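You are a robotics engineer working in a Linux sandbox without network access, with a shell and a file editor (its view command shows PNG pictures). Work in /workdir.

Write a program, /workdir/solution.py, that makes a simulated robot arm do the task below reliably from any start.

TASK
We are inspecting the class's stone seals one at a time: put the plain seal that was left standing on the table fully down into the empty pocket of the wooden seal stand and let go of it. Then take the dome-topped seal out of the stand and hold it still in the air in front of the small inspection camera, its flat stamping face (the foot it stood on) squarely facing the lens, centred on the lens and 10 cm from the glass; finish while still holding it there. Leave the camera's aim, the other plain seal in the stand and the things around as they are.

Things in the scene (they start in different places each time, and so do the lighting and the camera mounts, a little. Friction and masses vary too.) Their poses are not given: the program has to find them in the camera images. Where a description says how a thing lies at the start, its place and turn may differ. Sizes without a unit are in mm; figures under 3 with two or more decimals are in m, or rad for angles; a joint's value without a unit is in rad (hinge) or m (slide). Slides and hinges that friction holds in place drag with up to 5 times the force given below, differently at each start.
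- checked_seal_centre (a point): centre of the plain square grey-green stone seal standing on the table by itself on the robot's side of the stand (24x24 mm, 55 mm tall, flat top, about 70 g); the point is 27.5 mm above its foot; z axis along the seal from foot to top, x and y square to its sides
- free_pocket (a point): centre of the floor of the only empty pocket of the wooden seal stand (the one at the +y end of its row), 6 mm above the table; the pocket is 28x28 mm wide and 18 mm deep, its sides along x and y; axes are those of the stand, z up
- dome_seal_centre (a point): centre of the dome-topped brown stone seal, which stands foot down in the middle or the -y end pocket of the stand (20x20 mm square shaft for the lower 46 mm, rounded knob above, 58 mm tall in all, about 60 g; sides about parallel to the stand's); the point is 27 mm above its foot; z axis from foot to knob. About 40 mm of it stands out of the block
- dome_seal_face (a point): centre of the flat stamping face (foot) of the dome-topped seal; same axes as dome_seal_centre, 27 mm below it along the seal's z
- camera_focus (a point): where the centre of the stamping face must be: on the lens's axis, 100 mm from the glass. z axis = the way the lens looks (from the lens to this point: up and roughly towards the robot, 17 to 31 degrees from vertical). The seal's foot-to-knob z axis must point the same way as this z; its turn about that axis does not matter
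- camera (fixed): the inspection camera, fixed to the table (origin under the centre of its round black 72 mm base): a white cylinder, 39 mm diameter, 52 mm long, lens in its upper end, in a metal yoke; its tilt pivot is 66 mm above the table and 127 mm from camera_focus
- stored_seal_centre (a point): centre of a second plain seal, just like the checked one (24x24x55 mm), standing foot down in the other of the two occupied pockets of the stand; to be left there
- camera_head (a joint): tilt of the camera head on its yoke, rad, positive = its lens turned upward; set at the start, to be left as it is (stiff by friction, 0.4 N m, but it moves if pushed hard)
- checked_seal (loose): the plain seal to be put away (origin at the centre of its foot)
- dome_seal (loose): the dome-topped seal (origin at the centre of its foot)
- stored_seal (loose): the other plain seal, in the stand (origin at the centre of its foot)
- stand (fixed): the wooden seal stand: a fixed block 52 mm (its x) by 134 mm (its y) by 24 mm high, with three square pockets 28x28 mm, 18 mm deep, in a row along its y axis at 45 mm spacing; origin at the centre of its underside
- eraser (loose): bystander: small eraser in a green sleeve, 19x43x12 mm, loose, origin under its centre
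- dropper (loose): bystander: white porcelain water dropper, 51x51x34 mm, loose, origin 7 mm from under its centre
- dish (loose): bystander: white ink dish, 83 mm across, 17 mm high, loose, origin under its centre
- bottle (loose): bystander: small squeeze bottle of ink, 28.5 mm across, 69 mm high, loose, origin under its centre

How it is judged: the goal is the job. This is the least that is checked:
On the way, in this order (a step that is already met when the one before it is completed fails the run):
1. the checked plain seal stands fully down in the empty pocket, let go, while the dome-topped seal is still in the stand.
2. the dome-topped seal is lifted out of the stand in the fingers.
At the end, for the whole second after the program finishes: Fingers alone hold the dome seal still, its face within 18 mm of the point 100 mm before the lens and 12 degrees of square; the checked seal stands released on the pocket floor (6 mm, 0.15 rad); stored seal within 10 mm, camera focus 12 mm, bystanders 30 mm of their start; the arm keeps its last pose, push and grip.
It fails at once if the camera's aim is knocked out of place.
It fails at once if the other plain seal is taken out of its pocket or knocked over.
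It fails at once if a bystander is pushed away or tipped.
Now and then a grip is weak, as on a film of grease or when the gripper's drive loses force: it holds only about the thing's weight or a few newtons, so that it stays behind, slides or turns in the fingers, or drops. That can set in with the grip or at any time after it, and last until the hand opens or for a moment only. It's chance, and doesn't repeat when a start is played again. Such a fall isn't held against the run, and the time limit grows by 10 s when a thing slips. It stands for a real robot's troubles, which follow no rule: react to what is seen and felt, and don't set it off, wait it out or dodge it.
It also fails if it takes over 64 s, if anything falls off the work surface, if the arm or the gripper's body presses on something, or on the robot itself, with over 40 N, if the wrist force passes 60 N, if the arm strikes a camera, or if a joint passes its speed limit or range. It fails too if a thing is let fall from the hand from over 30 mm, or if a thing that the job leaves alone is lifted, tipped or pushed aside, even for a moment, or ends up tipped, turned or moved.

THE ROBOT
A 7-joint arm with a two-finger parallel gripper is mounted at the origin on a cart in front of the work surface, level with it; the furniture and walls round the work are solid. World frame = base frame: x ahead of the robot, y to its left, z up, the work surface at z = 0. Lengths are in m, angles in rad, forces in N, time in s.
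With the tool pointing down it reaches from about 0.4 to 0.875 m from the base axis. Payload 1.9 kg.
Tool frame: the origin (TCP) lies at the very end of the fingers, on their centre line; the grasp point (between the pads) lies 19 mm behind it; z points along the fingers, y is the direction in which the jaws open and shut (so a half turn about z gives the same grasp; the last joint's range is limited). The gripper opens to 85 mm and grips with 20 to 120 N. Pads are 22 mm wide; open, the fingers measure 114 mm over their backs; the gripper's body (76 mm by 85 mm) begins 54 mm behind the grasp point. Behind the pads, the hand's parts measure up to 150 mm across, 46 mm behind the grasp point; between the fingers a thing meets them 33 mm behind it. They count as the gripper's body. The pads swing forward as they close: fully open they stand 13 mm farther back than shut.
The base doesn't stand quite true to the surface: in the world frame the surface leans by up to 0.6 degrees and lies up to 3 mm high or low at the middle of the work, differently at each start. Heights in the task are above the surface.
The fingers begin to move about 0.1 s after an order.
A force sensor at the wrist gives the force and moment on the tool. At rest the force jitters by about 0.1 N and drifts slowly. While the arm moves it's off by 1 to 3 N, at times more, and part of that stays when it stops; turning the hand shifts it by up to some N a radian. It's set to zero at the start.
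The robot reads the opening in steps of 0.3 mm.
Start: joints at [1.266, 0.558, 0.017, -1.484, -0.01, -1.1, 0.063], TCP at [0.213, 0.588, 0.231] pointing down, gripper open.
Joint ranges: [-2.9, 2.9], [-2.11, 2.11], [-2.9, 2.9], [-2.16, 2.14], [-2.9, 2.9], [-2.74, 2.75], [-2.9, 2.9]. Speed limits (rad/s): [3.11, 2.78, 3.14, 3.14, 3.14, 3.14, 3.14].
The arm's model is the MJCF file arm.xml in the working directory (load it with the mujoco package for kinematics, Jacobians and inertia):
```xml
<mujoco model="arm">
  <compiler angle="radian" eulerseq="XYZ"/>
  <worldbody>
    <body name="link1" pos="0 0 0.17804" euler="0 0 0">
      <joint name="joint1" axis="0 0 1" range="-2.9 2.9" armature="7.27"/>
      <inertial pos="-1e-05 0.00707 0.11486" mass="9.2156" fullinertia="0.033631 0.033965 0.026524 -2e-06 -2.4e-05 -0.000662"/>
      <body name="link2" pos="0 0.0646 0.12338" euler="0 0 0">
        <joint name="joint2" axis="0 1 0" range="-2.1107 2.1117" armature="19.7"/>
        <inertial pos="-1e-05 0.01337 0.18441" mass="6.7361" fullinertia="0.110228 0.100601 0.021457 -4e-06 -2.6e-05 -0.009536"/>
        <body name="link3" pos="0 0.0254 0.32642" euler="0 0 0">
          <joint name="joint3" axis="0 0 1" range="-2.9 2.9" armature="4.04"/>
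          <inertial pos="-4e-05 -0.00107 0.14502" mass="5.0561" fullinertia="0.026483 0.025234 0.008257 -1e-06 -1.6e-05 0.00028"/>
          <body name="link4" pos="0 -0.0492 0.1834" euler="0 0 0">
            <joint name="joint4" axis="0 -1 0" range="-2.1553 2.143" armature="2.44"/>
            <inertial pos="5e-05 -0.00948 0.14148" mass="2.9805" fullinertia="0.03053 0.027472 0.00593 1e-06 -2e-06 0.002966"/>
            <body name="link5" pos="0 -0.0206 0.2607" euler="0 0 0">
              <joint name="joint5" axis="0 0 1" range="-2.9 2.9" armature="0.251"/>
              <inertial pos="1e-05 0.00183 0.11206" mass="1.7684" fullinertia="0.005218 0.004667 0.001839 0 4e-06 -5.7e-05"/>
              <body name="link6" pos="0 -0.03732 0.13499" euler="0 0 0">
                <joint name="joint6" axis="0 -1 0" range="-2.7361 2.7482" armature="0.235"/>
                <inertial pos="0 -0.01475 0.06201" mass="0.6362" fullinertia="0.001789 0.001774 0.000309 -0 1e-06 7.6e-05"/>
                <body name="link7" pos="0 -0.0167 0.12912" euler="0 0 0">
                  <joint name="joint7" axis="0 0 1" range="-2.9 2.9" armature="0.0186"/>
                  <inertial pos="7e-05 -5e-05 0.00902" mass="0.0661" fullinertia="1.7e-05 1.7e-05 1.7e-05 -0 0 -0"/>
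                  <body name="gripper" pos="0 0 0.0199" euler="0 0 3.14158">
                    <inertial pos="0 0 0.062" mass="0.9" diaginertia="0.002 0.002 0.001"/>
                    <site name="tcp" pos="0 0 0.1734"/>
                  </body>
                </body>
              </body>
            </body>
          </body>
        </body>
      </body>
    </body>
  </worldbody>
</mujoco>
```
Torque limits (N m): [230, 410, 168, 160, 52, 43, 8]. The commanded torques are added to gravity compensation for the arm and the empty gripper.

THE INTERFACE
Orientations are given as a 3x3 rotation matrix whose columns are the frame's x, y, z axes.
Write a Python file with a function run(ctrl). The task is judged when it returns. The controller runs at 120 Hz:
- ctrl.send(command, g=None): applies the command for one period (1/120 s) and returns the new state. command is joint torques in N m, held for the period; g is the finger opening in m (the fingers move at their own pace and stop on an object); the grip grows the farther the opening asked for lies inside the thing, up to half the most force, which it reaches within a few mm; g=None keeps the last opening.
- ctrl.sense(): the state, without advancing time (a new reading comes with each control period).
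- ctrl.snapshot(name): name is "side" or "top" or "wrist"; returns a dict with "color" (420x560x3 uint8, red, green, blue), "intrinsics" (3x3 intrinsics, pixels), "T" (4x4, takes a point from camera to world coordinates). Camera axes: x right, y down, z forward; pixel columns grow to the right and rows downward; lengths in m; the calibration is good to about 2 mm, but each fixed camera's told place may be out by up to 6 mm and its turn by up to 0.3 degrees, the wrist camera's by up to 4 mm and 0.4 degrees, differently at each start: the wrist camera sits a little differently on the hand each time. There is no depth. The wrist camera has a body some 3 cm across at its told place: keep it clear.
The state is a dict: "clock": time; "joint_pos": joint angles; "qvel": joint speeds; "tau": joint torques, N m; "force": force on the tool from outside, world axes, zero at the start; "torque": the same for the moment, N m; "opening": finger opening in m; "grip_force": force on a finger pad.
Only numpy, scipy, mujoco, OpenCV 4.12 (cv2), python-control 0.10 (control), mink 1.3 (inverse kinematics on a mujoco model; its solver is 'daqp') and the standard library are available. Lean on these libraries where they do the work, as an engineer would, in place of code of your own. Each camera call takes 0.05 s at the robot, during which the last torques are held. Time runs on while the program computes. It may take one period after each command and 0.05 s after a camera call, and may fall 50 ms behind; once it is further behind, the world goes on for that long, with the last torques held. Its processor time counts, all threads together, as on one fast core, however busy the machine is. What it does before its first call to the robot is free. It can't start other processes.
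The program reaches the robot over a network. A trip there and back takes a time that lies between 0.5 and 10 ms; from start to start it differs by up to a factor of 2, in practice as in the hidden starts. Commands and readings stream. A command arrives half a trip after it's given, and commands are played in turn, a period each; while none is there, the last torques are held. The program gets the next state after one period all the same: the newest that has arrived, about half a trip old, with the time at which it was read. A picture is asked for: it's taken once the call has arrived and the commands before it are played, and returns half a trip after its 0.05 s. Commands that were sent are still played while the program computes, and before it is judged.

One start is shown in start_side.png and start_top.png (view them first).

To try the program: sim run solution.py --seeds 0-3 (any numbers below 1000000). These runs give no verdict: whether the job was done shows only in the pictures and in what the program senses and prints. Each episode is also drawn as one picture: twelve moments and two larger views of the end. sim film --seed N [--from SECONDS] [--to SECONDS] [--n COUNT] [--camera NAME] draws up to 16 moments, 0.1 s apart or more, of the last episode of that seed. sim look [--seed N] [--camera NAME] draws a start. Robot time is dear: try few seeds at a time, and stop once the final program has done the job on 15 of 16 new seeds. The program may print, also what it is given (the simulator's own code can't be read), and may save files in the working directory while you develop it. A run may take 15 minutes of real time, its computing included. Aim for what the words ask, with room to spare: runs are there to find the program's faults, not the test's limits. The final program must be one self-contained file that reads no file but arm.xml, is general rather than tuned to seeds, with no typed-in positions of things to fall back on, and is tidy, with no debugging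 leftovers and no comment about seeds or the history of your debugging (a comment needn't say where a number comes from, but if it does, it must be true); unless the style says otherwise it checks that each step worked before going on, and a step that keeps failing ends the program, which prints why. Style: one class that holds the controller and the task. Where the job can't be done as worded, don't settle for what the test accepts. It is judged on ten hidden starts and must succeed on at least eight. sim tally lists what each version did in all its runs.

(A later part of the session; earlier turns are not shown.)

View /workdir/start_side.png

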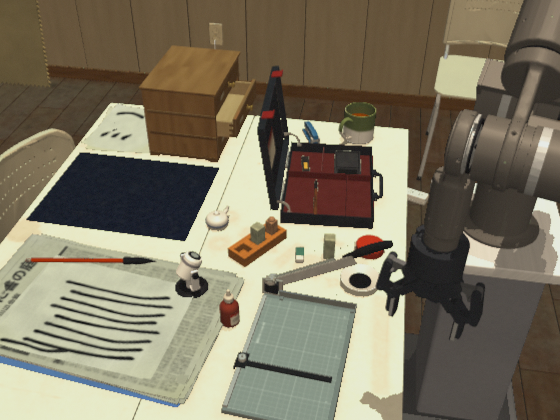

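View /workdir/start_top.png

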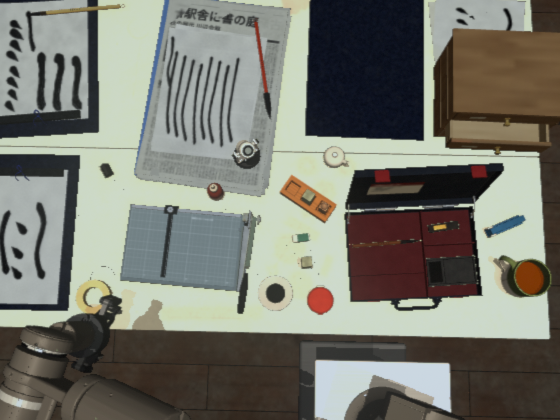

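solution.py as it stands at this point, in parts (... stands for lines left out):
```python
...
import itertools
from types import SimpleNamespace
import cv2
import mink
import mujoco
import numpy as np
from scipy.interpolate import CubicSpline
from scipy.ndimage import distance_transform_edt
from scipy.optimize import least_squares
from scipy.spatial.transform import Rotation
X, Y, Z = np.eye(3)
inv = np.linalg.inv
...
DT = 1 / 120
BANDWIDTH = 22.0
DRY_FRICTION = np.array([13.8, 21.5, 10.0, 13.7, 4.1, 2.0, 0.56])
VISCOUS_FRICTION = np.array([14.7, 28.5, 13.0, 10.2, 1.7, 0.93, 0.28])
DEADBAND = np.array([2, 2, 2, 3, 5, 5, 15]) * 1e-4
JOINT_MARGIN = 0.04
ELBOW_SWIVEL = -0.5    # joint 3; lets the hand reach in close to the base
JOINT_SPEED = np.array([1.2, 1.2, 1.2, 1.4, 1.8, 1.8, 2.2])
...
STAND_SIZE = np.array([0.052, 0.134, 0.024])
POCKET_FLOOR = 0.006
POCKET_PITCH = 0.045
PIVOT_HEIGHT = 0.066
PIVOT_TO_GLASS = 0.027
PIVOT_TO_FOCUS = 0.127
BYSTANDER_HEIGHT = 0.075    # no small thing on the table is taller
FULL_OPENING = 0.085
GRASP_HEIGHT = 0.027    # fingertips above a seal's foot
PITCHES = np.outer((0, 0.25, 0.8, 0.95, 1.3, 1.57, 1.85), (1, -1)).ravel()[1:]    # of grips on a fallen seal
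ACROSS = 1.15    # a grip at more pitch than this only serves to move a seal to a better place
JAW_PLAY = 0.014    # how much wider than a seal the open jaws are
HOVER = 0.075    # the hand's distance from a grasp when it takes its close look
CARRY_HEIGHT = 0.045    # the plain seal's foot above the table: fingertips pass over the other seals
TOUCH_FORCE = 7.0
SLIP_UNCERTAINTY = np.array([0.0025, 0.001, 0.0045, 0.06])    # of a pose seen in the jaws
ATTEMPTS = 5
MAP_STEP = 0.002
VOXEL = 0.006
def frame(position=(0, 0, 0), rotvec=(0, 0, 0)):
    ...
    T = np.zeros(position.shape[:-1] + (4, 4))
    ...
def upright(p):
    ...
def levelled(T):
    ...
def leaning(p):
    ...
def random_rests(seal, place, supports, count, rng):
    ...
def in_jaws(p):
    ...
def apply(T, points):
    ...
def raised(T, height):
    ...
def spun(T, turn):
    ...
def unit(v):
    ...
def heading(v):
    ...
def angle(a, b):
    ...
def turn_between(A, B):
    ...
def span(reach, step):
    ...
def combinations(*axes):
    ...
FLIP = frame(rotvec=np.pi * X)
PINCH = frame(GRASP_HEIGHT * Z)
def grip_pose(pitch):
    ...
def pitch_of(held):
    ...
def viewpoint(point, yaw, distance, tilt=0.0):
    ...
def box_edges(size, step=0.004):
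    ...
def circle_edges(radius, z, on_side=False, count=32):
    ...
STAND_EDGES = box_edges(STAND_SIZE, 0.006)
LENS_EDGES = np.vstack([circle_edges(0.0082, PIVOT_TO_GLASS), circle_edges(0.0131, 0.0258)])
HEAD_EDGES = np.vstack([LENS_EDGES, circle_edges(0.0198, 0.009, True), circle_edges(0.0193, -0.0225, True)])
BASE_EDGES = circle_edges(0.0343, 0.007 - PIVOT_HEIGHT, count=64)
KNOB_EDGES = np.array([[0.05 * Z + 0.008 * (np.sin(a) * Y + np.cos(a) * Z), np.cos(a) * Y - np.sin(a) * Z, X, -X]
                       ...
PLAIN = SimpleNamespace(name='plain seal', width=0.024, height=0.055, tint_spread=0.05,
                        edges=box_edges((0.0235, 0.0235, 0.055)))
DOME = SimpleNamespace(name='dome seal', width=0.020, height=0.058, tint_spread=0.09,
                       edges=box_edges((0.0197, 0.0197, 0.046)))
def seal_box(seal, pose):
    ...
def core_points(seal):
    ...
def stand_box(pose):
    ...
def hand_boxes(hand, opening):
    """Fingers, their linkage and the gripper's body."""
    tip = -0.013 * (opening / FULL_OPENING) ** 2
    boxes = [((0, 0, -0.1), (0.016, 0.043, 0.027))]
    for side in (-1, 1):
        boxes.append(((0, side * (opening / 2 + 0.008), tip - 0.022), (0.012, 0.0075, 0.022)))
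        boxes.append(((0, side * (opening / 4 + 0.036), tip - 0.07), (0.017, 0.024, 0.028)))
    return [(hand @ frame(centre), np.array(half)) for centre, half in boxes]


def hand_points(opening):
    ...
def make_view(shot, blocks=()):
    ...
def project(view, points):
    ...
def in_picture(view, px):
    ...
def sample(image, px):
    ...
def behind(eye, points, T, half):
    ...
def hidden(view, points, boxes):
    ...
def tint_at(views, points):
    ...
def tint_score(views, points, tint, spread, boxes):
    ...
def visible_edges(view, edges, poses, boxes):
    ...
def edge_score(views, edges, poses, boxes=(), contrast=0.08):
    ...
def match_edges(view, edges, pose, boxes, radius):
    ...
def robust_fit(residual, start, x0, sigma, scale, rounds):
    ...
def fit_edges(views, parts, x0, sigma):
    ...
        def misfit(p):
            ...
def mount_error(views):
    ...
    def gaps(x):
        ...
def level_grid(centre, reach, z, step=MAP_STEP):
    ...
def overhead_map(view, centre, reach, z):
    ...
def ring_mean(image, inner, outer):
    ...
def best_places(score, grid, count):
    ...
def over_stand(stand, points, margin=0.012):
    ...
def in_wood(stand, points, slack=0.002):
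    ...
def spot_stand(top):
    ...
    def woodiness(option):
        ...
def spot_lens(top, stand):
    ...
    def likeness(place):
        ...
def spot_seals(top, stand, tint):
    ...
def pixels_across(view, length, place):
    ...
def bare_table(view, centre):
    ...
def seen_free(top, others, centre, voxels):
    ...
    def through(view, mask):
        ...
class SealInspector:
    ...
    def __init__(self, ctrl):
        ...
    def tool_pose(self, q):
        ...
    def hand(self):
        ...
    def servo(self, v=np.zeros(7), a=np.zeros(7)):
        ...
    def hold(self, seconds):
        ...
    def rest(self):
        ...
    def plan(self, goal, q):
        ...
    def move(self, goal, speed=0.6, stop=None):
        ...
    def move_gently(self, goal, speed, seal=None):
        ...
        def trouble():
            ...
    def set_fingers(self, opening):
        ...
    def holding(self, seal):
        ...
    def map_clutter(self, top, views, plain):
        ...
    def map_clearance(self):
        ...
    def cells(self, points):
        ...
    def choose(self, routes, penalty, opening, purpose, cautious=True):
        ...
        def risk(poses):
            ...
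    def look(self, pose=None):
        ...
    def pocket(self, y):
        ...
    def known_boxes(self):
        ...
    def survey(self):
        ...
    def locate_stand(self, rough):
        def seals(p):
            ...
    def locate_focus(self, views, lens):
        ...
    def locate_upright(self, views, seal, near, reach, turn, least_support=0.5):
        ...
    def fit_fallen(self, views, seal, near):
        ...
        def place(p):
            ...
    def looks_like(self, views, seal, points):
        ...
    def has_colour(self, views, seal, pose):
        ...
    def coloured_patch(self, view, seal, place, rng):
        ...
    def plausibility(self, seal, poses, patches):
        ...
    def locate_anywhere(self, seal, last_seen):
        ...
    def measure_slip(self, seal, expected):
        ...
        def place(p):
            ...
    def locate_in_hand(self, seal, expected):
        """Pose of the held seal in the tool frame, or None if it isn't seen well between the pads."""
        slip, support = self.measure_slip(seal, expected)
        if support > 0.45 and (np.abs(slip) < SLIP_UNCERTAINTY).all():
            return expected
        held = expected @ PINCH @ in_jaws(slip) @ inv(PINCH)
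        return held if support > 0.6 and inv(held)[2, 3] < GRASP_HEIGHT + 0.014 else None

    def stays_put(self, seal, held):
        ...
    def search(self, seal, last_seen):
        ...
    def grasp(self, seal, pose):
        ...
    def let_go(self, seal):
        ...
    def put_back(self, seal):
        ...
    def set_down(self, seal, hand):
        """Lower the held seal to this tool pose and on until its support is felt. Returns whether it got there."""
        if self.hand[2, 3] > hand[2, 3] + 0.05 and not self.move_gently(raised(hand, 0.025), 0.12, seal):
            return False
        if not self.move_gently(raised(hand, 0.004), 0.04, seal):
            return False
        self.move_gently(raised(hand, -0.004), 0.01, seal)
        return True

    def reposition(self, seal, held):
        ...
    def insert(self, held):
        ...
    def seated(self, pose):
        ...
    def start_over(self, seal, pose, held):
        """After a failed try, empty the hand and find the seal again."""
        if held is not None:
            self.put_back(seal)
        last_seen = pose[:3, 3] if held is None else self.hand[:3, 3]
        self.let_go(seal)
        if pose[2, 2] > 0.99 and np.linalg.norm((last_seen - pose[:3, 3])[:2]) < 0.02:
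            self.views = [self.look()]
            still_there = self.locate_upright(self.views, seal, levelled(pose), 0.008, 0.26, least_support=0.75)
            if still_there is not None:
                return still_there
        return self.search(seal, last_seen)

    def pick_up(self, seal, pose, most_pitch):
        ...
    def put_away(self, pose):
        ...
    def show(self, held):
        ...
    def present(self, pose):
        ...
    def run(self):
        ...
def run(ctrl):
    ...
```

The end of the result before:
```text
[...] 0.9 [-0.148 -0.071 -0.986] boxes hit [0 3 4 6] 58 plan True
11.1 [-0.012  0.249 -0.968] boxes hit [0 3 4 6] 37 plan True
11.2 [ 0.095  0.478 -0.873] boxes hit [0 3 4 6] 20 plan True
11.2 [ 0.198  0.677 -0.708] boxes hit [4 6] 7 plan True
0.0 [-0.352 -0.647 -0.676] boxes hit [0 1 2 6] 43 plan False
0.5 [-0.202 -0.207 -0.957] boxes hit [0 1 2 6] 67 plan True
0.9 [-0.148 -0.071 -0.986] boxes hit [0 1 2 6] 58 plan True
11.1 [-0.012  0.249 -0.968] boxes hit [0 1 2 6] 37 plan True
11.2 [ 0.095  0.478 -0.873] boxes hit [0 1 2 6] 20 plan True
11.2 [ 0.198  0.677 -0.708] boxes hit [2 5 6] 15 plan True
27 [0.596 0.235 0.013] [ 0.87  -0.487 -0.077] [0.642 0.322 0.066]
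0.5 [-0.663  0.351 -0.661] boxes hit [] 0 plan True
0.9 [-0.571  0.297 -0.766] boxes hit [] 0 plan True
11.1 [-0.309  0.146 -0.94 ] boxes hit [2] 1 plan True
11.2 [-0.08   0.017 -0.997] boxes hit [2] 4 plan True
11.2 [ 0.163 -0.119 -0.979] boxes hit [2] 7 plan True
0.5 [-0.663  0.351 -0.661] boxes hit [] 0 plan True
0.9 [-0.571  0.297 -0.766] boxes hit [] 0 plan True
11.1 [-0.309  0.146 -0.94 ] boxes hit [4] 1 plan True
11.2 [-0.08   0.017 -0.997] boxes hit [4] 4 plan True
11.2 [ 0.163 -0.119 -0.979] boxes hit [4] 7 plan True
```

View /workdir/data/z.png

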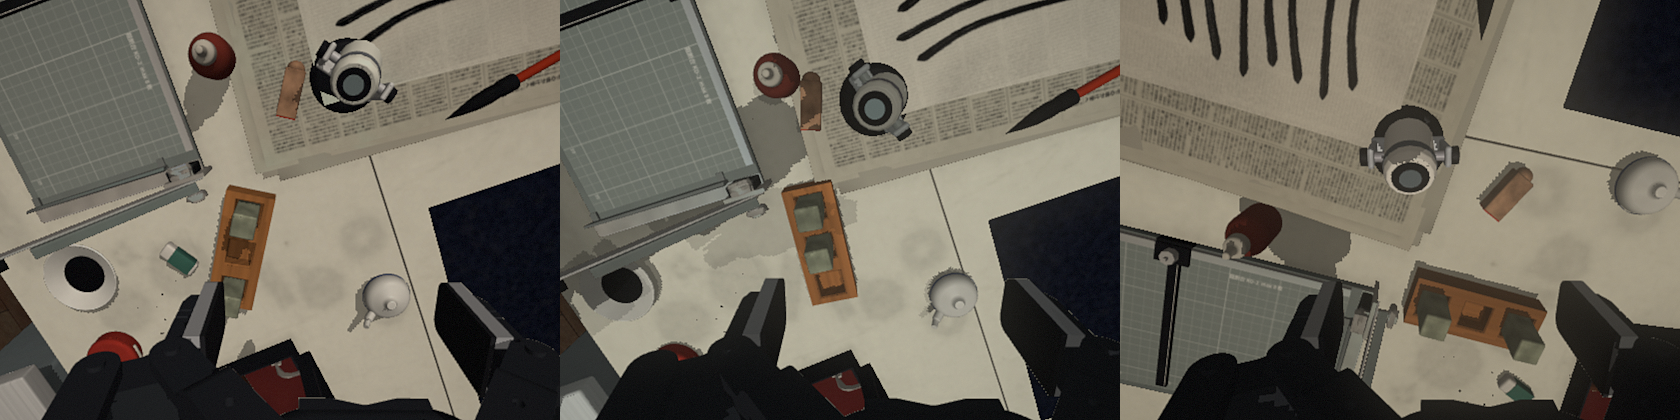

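```bash
cd /workdir; python - <<'E'
s=open('solution.py').read()
def rep(a,b):
    global s
    assert a in s,a
    s=s.replace(a,b)
rep("tip - 0.07), (0.017, 0.024, 0.028)","tip - 0.075), (0.017, 0.024, 0.023)")
rep("raised(hand, -0.004), 0.01, seal)","raised(hand, -0.006), 0.01, seal)")
rep('''find the seal again."""
''','''find the seal again."""
        print(f'{self.state["clock"]:.1f} s: a try with the {seal.name} failed; starting over.')
''')
rep("""        held = expected @ PINCH @ in_jaws(slip) @ inv(PINCH)
""","""        print(f'{self.state["clock"]:.1f} s: the {seal.name} is not where it was in the fingers.')
        held = expected @ PINCH @ in_jaws(slip) @ inv(PINCH)
""")
open('solution.py','w').write(s)
E
sed -n '124,520p' solution.py; sim run solution.py --seeds 100-107
```

```text

def span(reach, step):
    return np.linspace(-reach, reach, 2 * round(reach / step) + 1)


def combinations(*axes):
    return np.stack(np.meshgrid(*axes, indexing='ij'), -1).reshape(-1, len(axes))


FLIP = frame(rotvec=np.pi * X)
PINCH = frame(GRASP_HEIGHT * Z)


def grip_pose(pitch):
    """Tool pose in the frame of a seal that is gripped at this pitch from its axis."""
    return frame(GRASP_HEIGHT * Z, np.multiply.outer(pitch, Y)) @ FLIP


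def pitch_of(held):
    return np.arctan2(-held[2, 0], -held[2, 2])


def viewpoint(point, yaw, distance, tilt=0.0):
    """Tool pose from which the wrist camera sees a point this far beyond the fingertips."""
    return upright([*point, yaw]) @ frame(rotvec=tilt * Y) @ FLIP @ frame((-0.02, 0.019, -distance))


# ------------------------------------------------------------- edge models
# A model has a row per edge point: place, direction, normals of the two faces that meet there.

def box_edges(size, step=0.004):
    """Edges of a box standing on the origin."""
    half, rows = np.array(size) / 2, []
    for i, s1, s2 in itertools.product(range(3), (-1, 1), (-1, 1)):
        along, n1, n2 = np.roll(np.eye(3), -i, 0) * [[1], [s1], [s2]]
        middle = (n1 + n2) * half + half[2] * Z
        for t in np.linspace(-half[i], half[i], round(size[i] / step) + 2)[1:-1]:
            rows.append([middle + t * along, along, n1, n2])
    return np.array(rows)


def circle_edges(radius, z, on_side=False, count=32):
    """A circle about the z axis, lying on an end face or running round a cylinder's side."""
    rows = []
    for a in np.arange(count) * 2 * np.pi / count:
        radial = np.array([np.cos(a), np.sin(a), 0])
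        normal = radial if on_side else Z
        rows.append([radius * radial + z * Z, np.cross(Z, radial), normal, normal])
    return np.array(rows)


STAND_EDGES = box_edges(STAND_SIZE, 0.006)
LENS_EDGES = np.vstack([circle_edges(0.0082, PIVOT_TO_GLASS), circle_edges(0.0131, 0.0258)])
HEAD_EDGES = np.vstack([LENS_EDGES, circle_edges(0.0198, 0.009, True), circle_edges(0.0193, -0.0225, True)])
BASE_EDGES = circle_edges(0.0343, 0.007 - PIVOT_HEIGHT, count=64)
KNOB_EDGES = np.array([[0.05 * Z + 0.008 * (np.sin(a) * Y + np.cos(a) * Z), np.cos(a) * Y - np.sin(a) * Z, X, -X]
                       for a in span(1.4, 0.2)])    # the knob's outline when the seal lies on its side
PLAIN = SimpleNamespace(name='plain seal', width=0.024, height=0.055, tint_spread=0.05,
                        edges=box_edges((0.0235, 0.0235, 0.055)))
DOME = SimpleNamespace(name='dome seal', width=0.020, height=0.058, tint_spread=0.09,
                       edges=box_edges((0.0197, 0.0197, 0.046)))


def seal_box(seal, pose):
    """A box is its centre pose and its half sizes."""
    return pose @ frame(seal.height / 2 * Z), np.array([seal.width, seal.width, seal.height]) / 2


def core_points(seal):
    return np.outer(np.linspace(0.2, 0.85, 5) * seal.height, Z)


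def stand_box(pose):
    return pose @ frame(STAND_SIZE[2] / 2 * Z), STAND_SIZE / 2 - 0.001


def hand_boxes(hand, opening):
    """Fingers, their linkage and the gripper's body."""
    tip = -0.013 * (opening / FULL_OPENING) ** 2
    boxes = [((0, 0, -0.1), (0.016, 0.043, 0.027))]
    for side in (-1, 1):
        boxes.append(((0, side * (opening / 2 + 0.008), tip - 0.022), (0.012, 0.0075, 0.022)))
        boxes.append(((0, side * (opening / 4 + 0.036), tip - 0.075), (0.017, 0.024, 0.023)))
    return [(hand @ frame(centre), np.array(half)) for centre, half in boxes]


def hand_points(opening):
    """Points spread through the hand, the wrist camera and the wrist, in the tool frame."""
    boxes = hand_boxes(np.eye(4), opening) + [(frame((0.075, -0.019, -0.143)), np.full(3, 0.018))]
    boxes += [(frame(z * Z), np.array([0.04, 0.043, 0.035])) for z in (-0.108, -0.19, -0.27)]
    boxes += [(frame(-0.33 * Z), np.full(3, 0.06))]
    return np.vstack([apply(T, half * combinations(*[np.linspace(-1, 1, 4)] * 3)) for T, half in boxes])


# ------------------------------------------------------------------ vision

def make_view(shot, blocks=()):
    """Prepare a picture. Its colour channels are log brightness, redness and yellowness."""
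    log = cv2.GaussianBlur(np.log(shot['color'].astype(np.float32) + 6), (0, 0), 0.7)
    colour = cv2.transform(log, np.float32([[1 / 3, 1 / 3, 1 / 3], [1, -1, 0], [0.5, 0.5, -1]]))
    feature = colour * np.float32([1, 4, 4])    # colour edges count more: shadows have none
    soft = cv2.GaussianBlur(feature, (0, 0), 1.0)
    slope = np.stack([cv2.Sobel(soft, -1, 1, 0), cv2.Sobel(soft, -1, 0, 1)], 2) / 8
    return SimpleNamespace(K=shot['intrinsics'], T=shot['T'], picture=shot['color'], colour=colour,
                           feature=feature, slope=slope, blocks=list(blocks))


def project(view, points):
    c = (points - view.T[:3, 3]) @ (view.T[:3, :3] @ view.K.T)
    return c[..., :2] / np.maximum(c[..., 2:], 1e-3)


def in_picture(view, px):
    height, width = view.colour.shape[:2]
    return (px[..., 0] > 4) & (px[..., 0] < width - 5) & (px[..., 1] > 4) & (px[..., 1] < height - 5)


def sample(image, px):
    """Interpolate the image at a two-dimensional array of pixels."""
    return cv2.remap(image, px.astype(np.float32), None, cv2.INTER_LINEAR, borderMode=cv2.BORDER_REPLICATE)


def behind(eye, points, T, half):
    """Which points lie behind a box, or behind each of a stack of boxes, as seen from the eye."""
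    to_box = T[..., :3, :3].swapaxes(-1, -2)
    origin, ray = to_box @ (eye - T[..., :3, 3])[..., None], to_box @ (points - eye).T + 1e-12
    t1, t2 = (-half[:, None] - origin) / ray, (half[:, None] - origin) / ray
    near, far = np.minimum(t1, t2).max(-2), np.maximum(t1, t2).min(-2)
    return (near < far) & (near < 1) & (far > 0)


def hidden(view, points, boxes):
    """Which points lie behind one of the boxes or behind the hand."""
    out = np.zeros(len(points), bool)
    for box in [*boxes, *view.blocks]:
        out |= behind(view.T[:3, 3], points, *box)
    return out


def tint_at(views, points):
    """Typical redness and yellowness of some points."""
    seen = [sample(view.colour, project(view, points)[None])[0] for view in views]
    return np.median(np.vstack(seen), axis=0)[1:]


def tint_score(views, points, tint, spread, boxes):
    """How well each point of a two-dimensional array has this tint in the views that show it, from 0 to 1."""
    total = count = 0
    for view in views:
        px = project(view, points)
        seen = in_picture(view, px) & ~hidden(view, points.reshape(-1, 3), boxes).reshape(points.shape[:-1])
        difference = sample(view.colour, px)[..., 1:] - tint
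        total, count = total + seen * np.exp(-0.5 * (difference ** 2).sum(-1) / spread ** 2), count + seen
    return total / np.maximum(count, 1)


def visible_edges(view, edges, poses, boxes):
    """Mask of the visible model points, and their pixels and edge normals in the picture."""
    points = apply(poses, edges[:, 0])
    eye = (view.T[:3, 3] - poses[..., :3, 3])[..., None, :] @ poses[..., :3, :3]
    facing = [(eye @ edges[:, k].T)[..., 0, :] > (edges[:, 0] * edges[:, k]).sum(1) for k in (2, 3)]
    px = project(view, points)
    seen = (facing[0] | facing[1]) & in_picture(view, px)
    seen[seen] = ~hidden(view, points[seen], boxes)
    ahead = apply(poses, edges[:, 0] + 1e-3 * edges[:, 1])[seen]
    return seen, px[seen], unit(project(view, ahead) - px[seen])[:, ::-1] * [1, -1]


def edge_score(views, edges, poses, boxes=(), contrast=0.08):
    """How well the pictures' edges bear out each pose, from 0 to 1."""
    total = count = 0
    for view in views:
        seen, px, normal = visible_edges(view, edges, poses, boxes)
        u, v = np.rint(px).astype(int).T
        g, n = view.slope[v, u], normal.astype(np.float32)
        across = np.linalg.norm(g[:, 0] * n[:, :1] + g[:, 1] * n[:, 1:], axis=1)
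        along = np.linalg.norm(g[:, 1] * n[:, :1] - g[:, 0] * n[:, 1:], axis=1)
        score = np.zeros(seen.shape)
        score[seen] = np.tanh(np.maximum(across - along, 0) / contrast)
        total, count = total + score.sum(-1), count + seen.sum(-1)
    return total / np.maximum(count, 0.25 * len(edges) * len(views))


def match_edges(view, edges, pose, boxes, radius):
    """Pair visible model points with the picture's edges within some pixels of them."""
    seen, px, normal = visible_edges(view, edges, pose, boxes)
    if not len(px):
        return None
    offsets, along = span(radius + 1, 0.5), normal[:, ::-1] * [1, -1]
    strip = np.mean([sample(view.feature, (px + k * along)[:, None] + offsets[:, None] * normal[:, None])
                     for k in range(-2, 3)], 0)
    strength = np.linalg.norm(strip[:, 2:] - strip[:, :-2], axis=-1)
    left, mid, right, offsets = strength[:, :-2], strength[:, 1:-1], strength[:, 2:], offsets[2:-2]
    peak = (mid >= left) & (mid > right) & (mid > 0.04)
    exact = offsets + 0.25 * (left - right) / np.minimum(left - 2 * mid + right, -1e-6)
    best = (peak * np.sqrt(mid) * np.exp(-0.5 * (offsets / radius) ** 2)).argmax(1)
    target = px + exact[np.arange(len(px)), best, None] * normal
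    found = peak.any(1)
    return SimpleNamespace(view=view, points=edges[seen, 0][found], normal=normal[found],
                           px=target[found], tried=len(px))


def robust_fit(residual, start, x0, sigma, scale, rounds):
    """Reweighted least squares that shrugs off outliers, with a Gaussian prior about x0."""
    x = start
    for _ in range(rounds):
        weight = 1 / np.hypot(scale, residual(x))
        x = least_squares(lambda p: np.r_[weight * residual(p), (p - x0) / sigma], x,
                          method='lm', x_scale=sigma, max_nfev=2 * len(x) + 3).x
    return x


def fit_edges(views, parts, x0, sigma):
    """Refine parameters x0 so that the parts, each (edges, pose function, hiding boxes), fit the views.

    Returns the parameters and the share of visible model points that lie on an edge.
    """
    x = x0 = np.array(x0, float)
    for radius in (3, 2, 1.5):
        matches = [[m for view in views if (m := match_edges(view, edges, place(x), boxes, radius))]
                   for edges, place, boxes in parts]

        def misfit(p):
            poses = [place(p) for _, place, _ in parts]
            return np.concatenate([[]] + [((project(m.view, apply(pose, m.points)) - m.px) * m.normal).sum(1)
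                                          for pose, group in zip(poses, matches) for m in group])

        x = robust_fit(misfit, x, x0, np.array(sigma), 0.7, 2)
    tried = sum(m.tried for group in matches for m in group)
    return x, (np.abs(misfit(x)) < 1).sum() / max(tried, 20)


def mount_error(views):
    """Correction to the wrist camera's pose that makes the rays of matched features meet."""
    sift, found, pairs = cv2.SIFT_create(contrastThreshold=0.01, enable_precise_upscale=True), [], []
    for view in views:
        above_fingers = view.picture[:270]
        keys, descriptors = sift.detectAndCompute(cv2.cvtColor(above_fingers, cv2.COLOR_RGB2GRAY), None)
        found.append((unit(np.array([(*k.pt, 1) for k in keys]) @ inv(view.K).T), descriptors))
    for a, b in itertools.combinations(range(len(views)), 2):
        good = [m for m, second in cv2.BFMatcher().knnMatch(found[a][1], found[b][1], k=2)
                if m.distance < 0.7 * second.distance]
        pairs.append((views[a].T, found[a][0][[m.queryIdx for m in good]],
                      views[b].T, found[b][0][[m.trainIdx for m in good]]))

    def gaps(x):
        error, out = frame(x[:3], x[3:]), []
        for A, rays_a, B, rays_b in pairs:
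            A, B = A @ error, B @ error
            out.append(unit(np.cross(rays_a @ A[:3, :3].T, rays_b @ B[:3, :3].T)) @ (A - B)[:3, 3])
        return np.concatenate(out)

    x = np.zeros(6)
    for scale in (3e-3, 1e-3, 3e-4):
        x = robust_fit(gaps, x, np.zeros(6), np.repeat([0.003, 0.005], 3), scale, 2)
    if (np.abs(gaps(x)) < 5e-4).sum() < 30:
        raise RuntimeError('too few matching features to calibrate the wrist camera')
    return frame(x[:3], x[3:])


def level_grid(centre, reach, z, step=MAP_STEP):
    ticks = span(reach, step)
    return combinations(centre[0] + ticks, centre[1] + ticks, [z]).reshape(len(ticks), len(ticks), 3)


def overhead_map(view, centre, reach, z):
    """The picture laid out on the level plane at height z: points and colours."""
    grid = level_grid(centre, reach, z)
    return grid, sample(view.colour, project(view, grid))


def ring_mean(image, inner, outer):
    n = int(outer / MAP_STEP) + 1
    radius = np.hypot(*np.mgrid[-n:n + 1, -n:n + 1]) * MAP_STEP
    kernel = ((radius >= inner) & (radius <= outer)).astype(np.float32)
    return cv2.filter2D(image, -1, kernel / kernel.sum())


def best_places(score, grid, count):
    peak = score == cv2.dilate(score, np.ones((15, 15)))
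    return grid[peak][np.argsort(-score[peak])[:count]]


def over_stand(stand, points, margin=0.012):
    return (np.abs(apply(inv(stand), points)[..., :2]) < STAND_SIZE[:2] / 2 + margin).all(-1)


def in_wood(stand, points, slack=0.002):
    """Which points lie well inside the stand's block, outside its pockets."""
    local = apply(inv(stand), points)
    x, y, z = np.abs(local[..., 0]), np.abs(local[..., 1]), local[..., 2]
    in_pocket = (np.maximum(x, np.minimum(y, np.abs(y - POCKET_PITCH))) < 0.014 + slack) & (z > POCKET_FLOOR - slack)
    return over_stand(stand, points, -slack) & (z < STAND_SIZE[2] - slack) & ~in_pocket


def spot_stand(top):
    """Rough (x, y, z, yaw) of the stand: the orange patch of its size, +y at its empty end."""
    grid, colour = overhead_map(top, 0.45 * X, 0.6, 0.02)
    colour -= np.median(colour[colour[..., 0] > np.percentile(colour[..., 0], 80)], axis=0)
    light, red, yellow = np.moveaxis(colour, -1, 0)
    orange = np.uint8((red > 0.2) & (yellow > 0.3) & (yellow > 0.7 * red) & (light > -1.3))
    patches, _ = cv2.findContours(orange, cv2.RETR_EXTERNAL, cv2.CHAIN_APPROX_SIMPLE)
    rects = [cv2.minAreaRect(patch) for patch in patches]
    errors = [np.abs(np.sort(rect[1]) * MAP_STEP - STAND_SIZE[:2]).max() for rect in rects]
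    if min(errors, default=1) > 0.015:
        raise RuntimeError('the stand is not in the top picture')
    corners = grid[0, 0, :2] + cv2.boxPoints(rects[np.argmin(errors)])[:, ::-1] * MAP_STEP
    short_side = min(corners[1] - corners[0], corners[2] - corners[1], key=np.linalg.norm)
    options = [np.r_[corners.mean(0), 0, heading(sign * short_side)] for sign in (1, -1)]

    def woodiness(option):
        points = combinations(span(0.008, 0.004), POCKET_PITCH + span(0.008, 0.004), [0.03])
        return sample(top.colour, project(top, apply(upright(option), points))[None])[..., 2].mean()

    return max(options, key=woodiness)


def spot_lens(top, stand):
    """Rough place of the lens: glass in a black ring in a white ring, over a black base."""
    grid, colour = overhead_map(top, stand[:3, 3], 0.4, PIVOT_HEIGHT + 0.025)
    light = colour[..., 0].copy()
    glass, ring, body = (ring_mean(light, *radii) for radii in ((0, 0.005), (0.009, 0.012), (0.015, 0.019)))
    uneven = np.sqrt(np.maximum(ring_mean(light ** 2, 0.009, 0.012) - ring ** 2, 0))

    def likeness(place):
        bases = place + combinations(span(0.014, 0.002), span(0.014, 0.002), [-0.025])
        lenses = place + combinations(span(0.002, 0.001), span(0.002, 0.001), [-PIVOT_TO_GLASS])
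        return (edge_score([top], BASE_EDGES, frame(bases), (), 0.3).max()
                * edge_score([top], LENS_EDGES, frame(lenses), (), 0.1).max())

    score = np.minimum(glass, body) - ring - uneven - over_stand(stand, grid)
    return max(best_places(score, grid, 4), key=likeness)


def spot_seals(top, stand, tint):
    """Rough places where a seal of this tint may stand on bare table, likeliest first."""
    grid, colour = overhead_map(top, stand[:3, 3], 0.3, 0.04)
    inside, around = ring_mean(colour, 0, 0.008), ring_mean(colour, 0.022, 0.03)
    likeness = np.exp(-0.5 * ((inside[..., 1:] - tint) ** 2).sum(-1) / 0.06 ** 2)
    contrast = around - inside
    score = likeness * np.clip(np.minimum(contrast[..., 0] / 4, contrast[..., 1] - contrast[..., 2]), 0, None)
    return best_places(score - over_stand(stand, grid), grid, 3)


def pixels_across(view, length, place):
    return int(length * view.K[0, 0] / np.linalg.norm(view.T[:3, 3] - place)) | 1


def bare_table(view, centre):
    """Mask of the pixels that show lit, bare table."""
    px = project(view, level_grid(centre, 0.15, 0, VOXEL))
    colours = sample(view.colour, px)[in_picture(view, px)]
    table = np.median(colours[colours[:, 0] >= np.percentile(colours[:, 0], 65)], axis=0)
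    bare = cv2.inRange(cv2.blur(view.colour, (3, 3)) - table, (-0.25, -0.035, -0.05), (0.4, 0.12, 0.2))
    # Pale things are told from the table by being narrow and having an outline.
    bare[np.hypot(view.slope[..., 0, 0], view.slope[..., 1, 0]) > 0.02] = 0
    disc = cv2.getStructuringElement(cv2.MORPH_ELLIPSE, (pixels_across(view, 0.02, centre),) * 2)
    return cv2.morphologyEx(bare, cv2.MORPH_OPEN, disc)


def seen_free(top, others, centre, voxels):
    """Which voxels are empty: a camera sees bare table through them, or they lie well above small things."""
    def through(view, mask):
        px = project(view, voxels.reshape(len(voxels), -1, 3))
        return (in_picture(view, px) & (sample(mask, px) == 255)).reshape(voxels.shape[:-1])

    low = cv2.morphologyEx(bare_table(top, centre), cv2.MORPH_CLOSE, np.ones((pixels_across(top, 0.11, centre),) * 2))
    free = through(top, low) & (voxels[..., 2] > BYSTANDER_HEIGHT)
    for view in (top, *others):
        free |= through(view, bare_table(view, centre))
    return free


# ------------------------------------------------------ controller and task

class SealInspector:
    """Servos the arm and carries out the task."""

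    def __init__(self, ctrl):
        self.ctrl = ctrl
        self.model = mujoco.MjModel.from_xml_path('arm.xml')
        self.model.opt.gravity[:] = 0    # the robot compensates gravity itself
        self.data = mujoco.MjData(self.model)
        self.ik = mink.Configuration(self.model)
        self.tool_task = mink.FrameTask('tcp', 'site', position_cost=1.0, orientation_cost=0.5)
        self.posture_task = mink.PostureTask(self.model, cost=[1e-3, 1e-3, 1e-2, 1e-3, 1e-3, 1e-3, 1e-3])
        self.last_joint_limit = self.model.jnt_range[6, 1] - JOINT_MARGIN
        self.model.jnt_limited[6] = False    # plan() keeps this joint in range
        self.limits = [mink.ConfigurationLimit(self.model, min_distance_from_limits=JOINT_MARGIN)]
        self.state = ctrl.sense()
        self.q = self.state['joint_pos'].copy()    # joint reference
        self.boost = np.zeros(7)
        self.opening = FULL_OPENING
        self.mount = np.eye(4)    # correction to the wrist camera's told pose
        self.stand = self.focus = None
        self.in_stand = []    # (seal, pose) of the seals that are to stay where they are
        self.viewpoints = []    # tool poses of the survey pictures
seed 100: ran (27.82 s, 3.22 s of it while the program computed)
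  peaks (forces smoothed over 0.04 s; joint_speed as a share of its limit): {'wrist_N': 15.57, 'joint_speed': 0.68}
  printed:
    Done: the plain seal is in the pocket and the dome seal is held at the focus.
seed 101: ran (29.01 s, 3.36 s of it while the program computed)
  peaks (forces smoothed over 0.04 s; joint_speed as a share of its limit): {'wrist_N': 20.66, 'joint_speed': 0.68}
  printed:
    Done: the plain seal is in the pocket and the dome seal is held at the focus.
seed 102: ran (28.42 s, 3.82 s of it while the program computed)
  peaks (forces smoothed over 0.04 s; joint_speed as a share of its limit): {'wrist_N': 20.97, 'joint_speed': 0.68}
  printed:
    Done: the plain seal is in the pocket and the dome seal is held at the focus.
seed 103: ran (29.43 s, 3.19 s of it while the program computed)
  peaks (forces smoothed over 0.04 s; joint_speed as a share of its limit): {'wrist_N': 20.25, 'joint_speed': 0.68}
  printed:
    Done: the plain seal is in the pocket and the dome seal is held at the focus.
seed 104: ran (26.79 s, 2.52 s of it while the program computed)
  peaks (forces smoothed over 0.04 s; joint_speed as a share of its limit): {'wrist_N': 20.69, 'joint_speed': 0.68}
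  printed:
    Done: the plain seal is in the pocket and the dome seal is held at the focus.
seed 105: ran (29.22 s, 3.33 s of it while the program computed)
  peaks (forces smoothed over 0.04 s; joint_speed as a share of its limit): {'wrist_N': 20.56, 'joint_speed': 0.68}
  printed:
    24.4 s: the dome seal is not where it was in the fingers.
    Done: the plain seal is in the pocket and the dome seal is held at the focus.
seed 106: ran (26.57 s, 3.17 s of it while the program computed)
  peaks (forces smoothed over 0.04 s; joint_speed as a share of its limit): {'wrist_N': 21.4, 'joint_speed': 0.68}
  printed:
    Done: the plain seal is in the pocket and the dome seal is held at the focus.
seed 107: ran (28.08 s, 3.54 s of it while the program computed)
  peaks (forces smoothed over 0.04 s; joint_speed as a share of its limit): {'wrist_N': 22.81, 'joint_speed': 0.68}
  printed:
    Done: the plain seal is in the pocket and the dome seal is held at the focus.
seed 100 drawn, picture: /workdir/pics/film_48_100.png
seed 101 drawn, picture: /workdir/pics/film_48_101.png
seed 102 drawn, picture: /workdir/pics/film_48_102.png
seed 103 drawn, picture: /workdir/pics/film_48_103.png
seed 104 drawn, picture: /workdir/pics/film_48_104.png
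seed 105 drawn, picture: /workdir/pics/film_48_105.png
seed 106 drawn, picture: /workdir/pics/film_48_106.png
seed 107 drawn, picture: /workdir/pics/film_48_107.png
8 run
```

```bash
cd /workdir; sim run solution.py --seeds 108-115 | grep -v -e drawn -e printed; sim tally | tail -4; python - <<'E'
import cv2,glob,numpy as np
for name,rng in (('z',range(100,108)),('z2',range(108,116))):
  T=[]
  for s in rng:
    im=cv2.imread(sorted(glob.glob(f'pics/film_*_{s}.png'))[-1])
    side=cv2.resize(im[480:630,960:1110],(300,300),interpolation=cv2.INTER_CUBIC); w=im[800:1100,170:470]; top=cv2.resize(im[780:1030,800:1050],(300,300),interpolation=cv2.INTER_CUBIC)
    t=np.hstack([side,w,top]); cv2.putText(t,str(s),(5,20),0,.7,(0,255,255),2); T.append(t)
  cv2.imwrite(f'data/{name}.png',np.vstack([np.hstack(T[i:i+2]) for i in range(0,8,2)]))
E
```

View /workdir/data/z.png

View /workdir/data/z2.png

```text
seed 108: ran (28.03 s, 2.73 s of it while the program computed)
  peaks (forces smoothed over 0.04 s; joint_speed as a share of its limit): {'wrist_N': 21.57, 'joint_speed': 0.68}
    Done: the plain seal is in the pocket and the dome seal is held at the focus.
seed 109: ran (25.97 s, 2.99 s of it while the program computed)
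  peaks (forces smoothed over 0.04 s; joint_speed as a share of its limit): {'wrist_N': 18.14, 'joint_speed': 0.68}
    Done: the plain seal is in the pocket and the dome seal is held at the focus.
seed 110: ran (27.47 s, 3.18 s of it while the program computed)
  peaks (forces smoothed over 0.04 s; joint_speed as a share of its limit): {'wrist_N': 21.45, 'joint_speed': 0.68}
    Done: the plain seal is in the pocket and the dome seal is held at the focus.
seed 111: ran (28.17 s, 3.09 s of it while the program computed)
  peaks (forces smoothed over 0.04 s; joint_speed as a share of its limit): {'wrist_N': 21.67, 'joint_speed': 0.68}
    23.4 s: the dome seal is not where it was in the fingers.
    Done: the plain seal is in the pocket and the dome seal is held at the focus.
seed 112: ran (26.83 s, 2.13 s of it while the program computed)
  peaks (forces smoothed over 0.04 s; joint_speed as a share of its limit): {'wrist_N': 25.94, 'joint_speed': 0.68}
    Done: the plain seal is in the pocket and the dome seal is held at the focus.
seed 113: ran (27.02 s, 2.21 s of it while the program computed)
  peaks (forces smoothed over 0.04 s; joint_speed as a share of its limit): {'wrist_N': 21.65, 'joint_speed': 0.68}
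    Done: the plain seal is in the pocket and the dome seal is held at the focus.
seed 114: ran (36.15 s, 2.51 s of it while the program computed)
  peaks (forces smoothed over 0.04 s; joint_speed as a share of its limit): {'wrist_N': 20.5, 'joint_speed': 0.68}
    23.8 s: the dome seal is not where it was in the fingers.
    23.8 s: a try with the dome seal failed; starting over.
    32.6 s: the dome seal is not where it was in the fingers.
    Done: the plain seal is in the pocket and the dome seal is held at the focus.
seed 115: ran (28.27 s, 2.07 s of it while the program computed)
  peaks (forces smoothed over 0.04 s; joint_speed as a share of its limit): {'wrist_N': 22.79, 'joint_speed': 0.68}
    Done: the plain seal is in the pocket and the dome seal is held at the focus.
8 run
version 11, dev/injC.py: 3 runs, on seeds 10,13-14; peak wrist force 25 N, highest fall 118 mm, largest shift of a thing to be left alone 0 mm
version 12, dev/injD.py: 3 runs, on seeds 11; peak wrist force 24 N, highest fall 112 mm, largest shift of a thing to be left alone 0 mm
version 13, dev/injE.py: 2 runs, on seeds 12; peak wrist force 32 N, highest fall 66 mm, largest shift of a thing to be left alone 0 mm
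version 14, solution.py as it stands: 16 runs, on seeds 100-115; peak wrist force 26 N, highest fall 0 mm, largest shift of a thing to be left alone 0 mm
```

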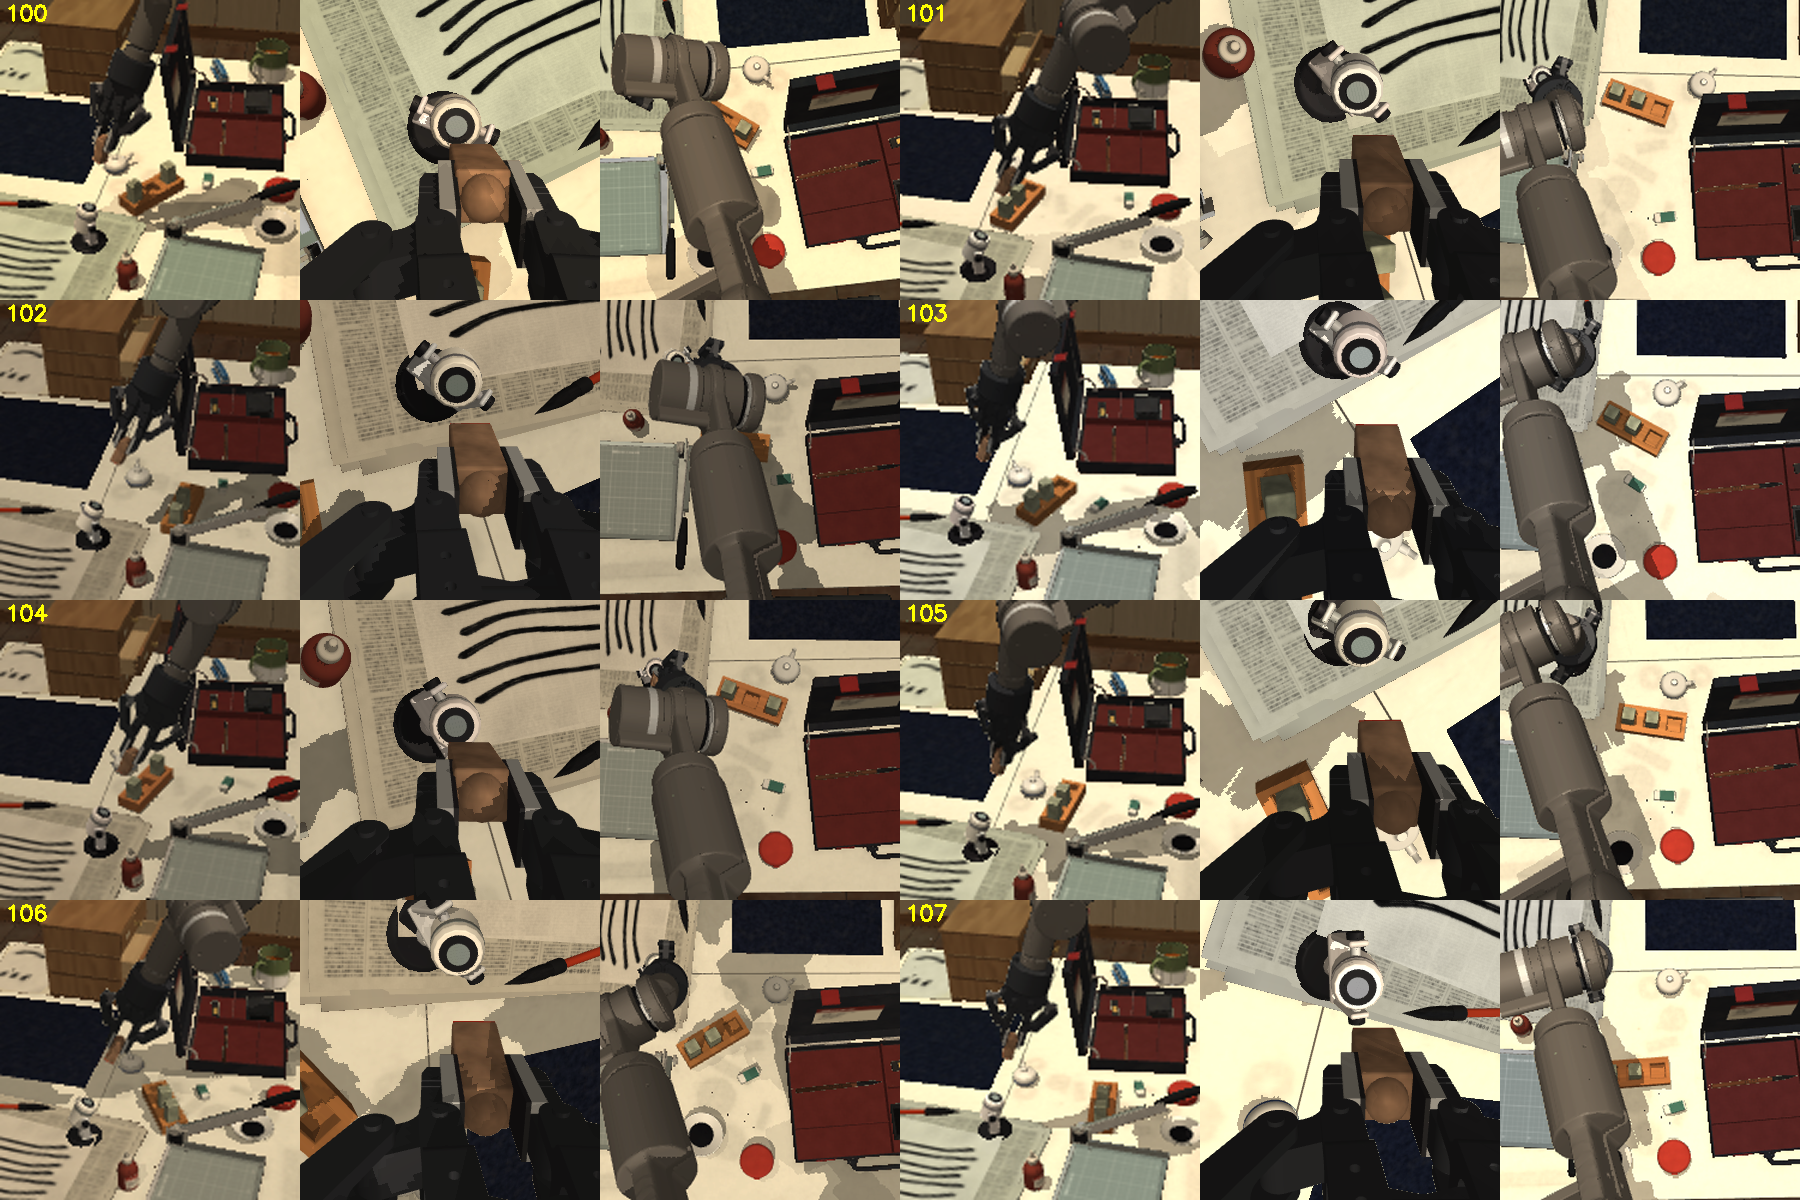

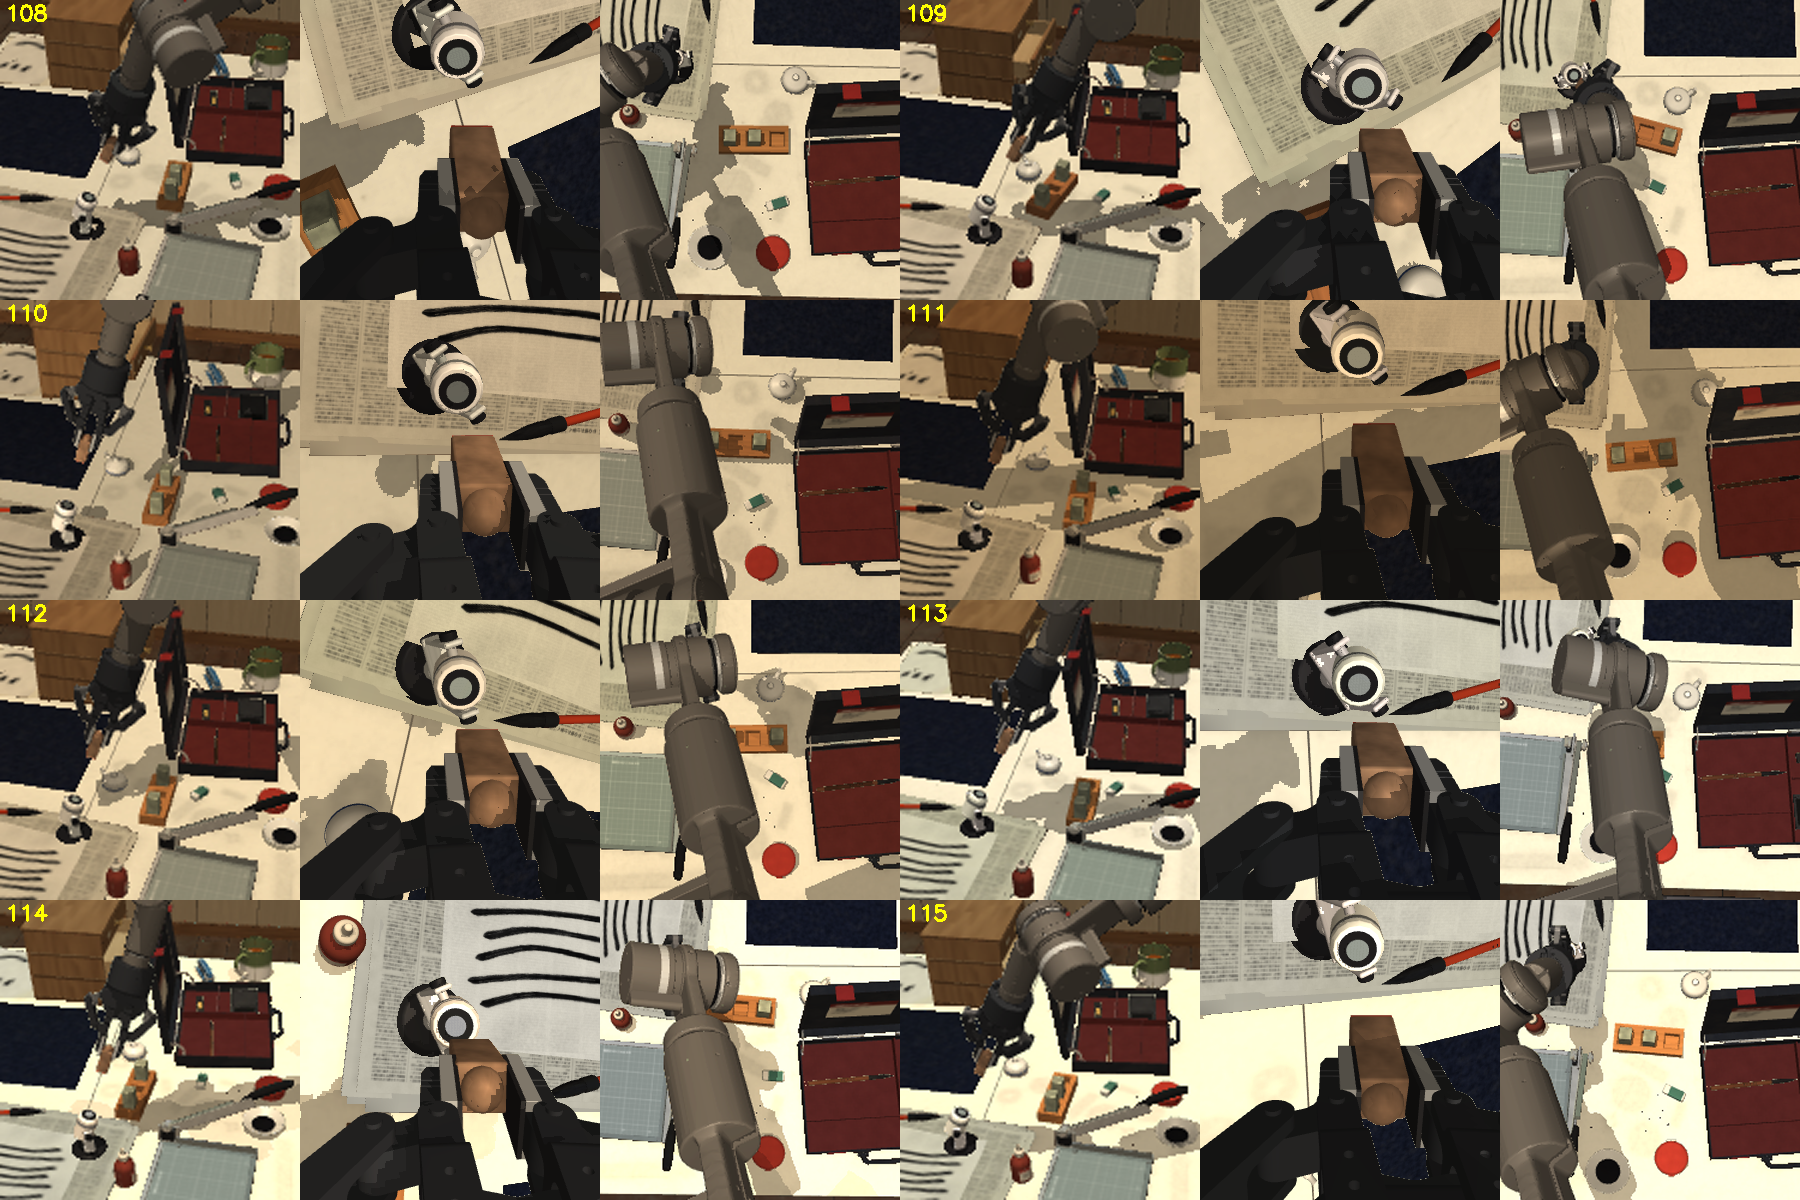

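```bash
cd /workdir && sim tally | tail -30; wc -l solution.py; python3 -c "import ast;ast.parse(open('solution.py').read());print('parses')"
```

```text
versions 1-2: 2 runs
version 3, dev/p2.py: 6 runs, on seeds 1-6; peak wrist force 1 N, highest fall 0 mm, largest shift of a thing to be left alone 0 mm
version 4, dev/dbg.py: 7 runs, on seeds 0-6; peak wrist force 34 N, highest fall 0 mm, largest shift of a thing to be left alone 0 mm
version 5, dev/p3.py: 1 runs, on seeds 1; peak wrist force 11 N, highest fall 3 mm, largest shift of a thing to be left alone 0 mm
version 6, dev/p3.py: 1 runs, on seeds 1; peak wrist force 13 N, highest fall 3 mm, largest shift of a thing to be left alone 0 mm
version 7, dev/dbg.py: 4 runs, on seeds 7-8; peak wrist force 60 N, highest fall 0 mm, largest shift of a thing to be left alone 2 mm
version 8, dev/dbg.py: 6 runs, on seeds 7-12; peak wrist force 27 N, highest fall 0 mm, largest shift of a thing to be left alone 0 mm
version 9, dev/injA.py: 3 runs, on seeds 6,15; peak wrist force 22 N, highest fall 33 mm, largest shift of a thing to be left alone 0 mm
version 10, dev/injB.py: 2 runs, on seeds 9; peak wrist force 45 N, highest fall 11 mm, largest shift of a thing to be left alone 0 mm
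version 11, dev/injC.py: 3 runs, on seeds 10,13-14; peak wrist force 25 N, highest fall 118 mm, largest shift of a thing to be left alone 0 mm
version 12, dev/injD.py: 3 runs, on seeds 11; peak wrist force 24 N, highest fall 112 mm, largest shift of a thing to be left alone 0 mm
version 13, dev/injE.py: 2 runs, on seeds 12; peak wrist force 32 N, highest fall 66 mm, largest shift of a thing to be left alone 0 mm
version 14, solution.py as it stands: 16 runs, on seeds 100-115; peak wrist force 26 N, highest fall 0 mm, largest shift of a thing to be left alone 0 mm
1150 solution.py
parses
```

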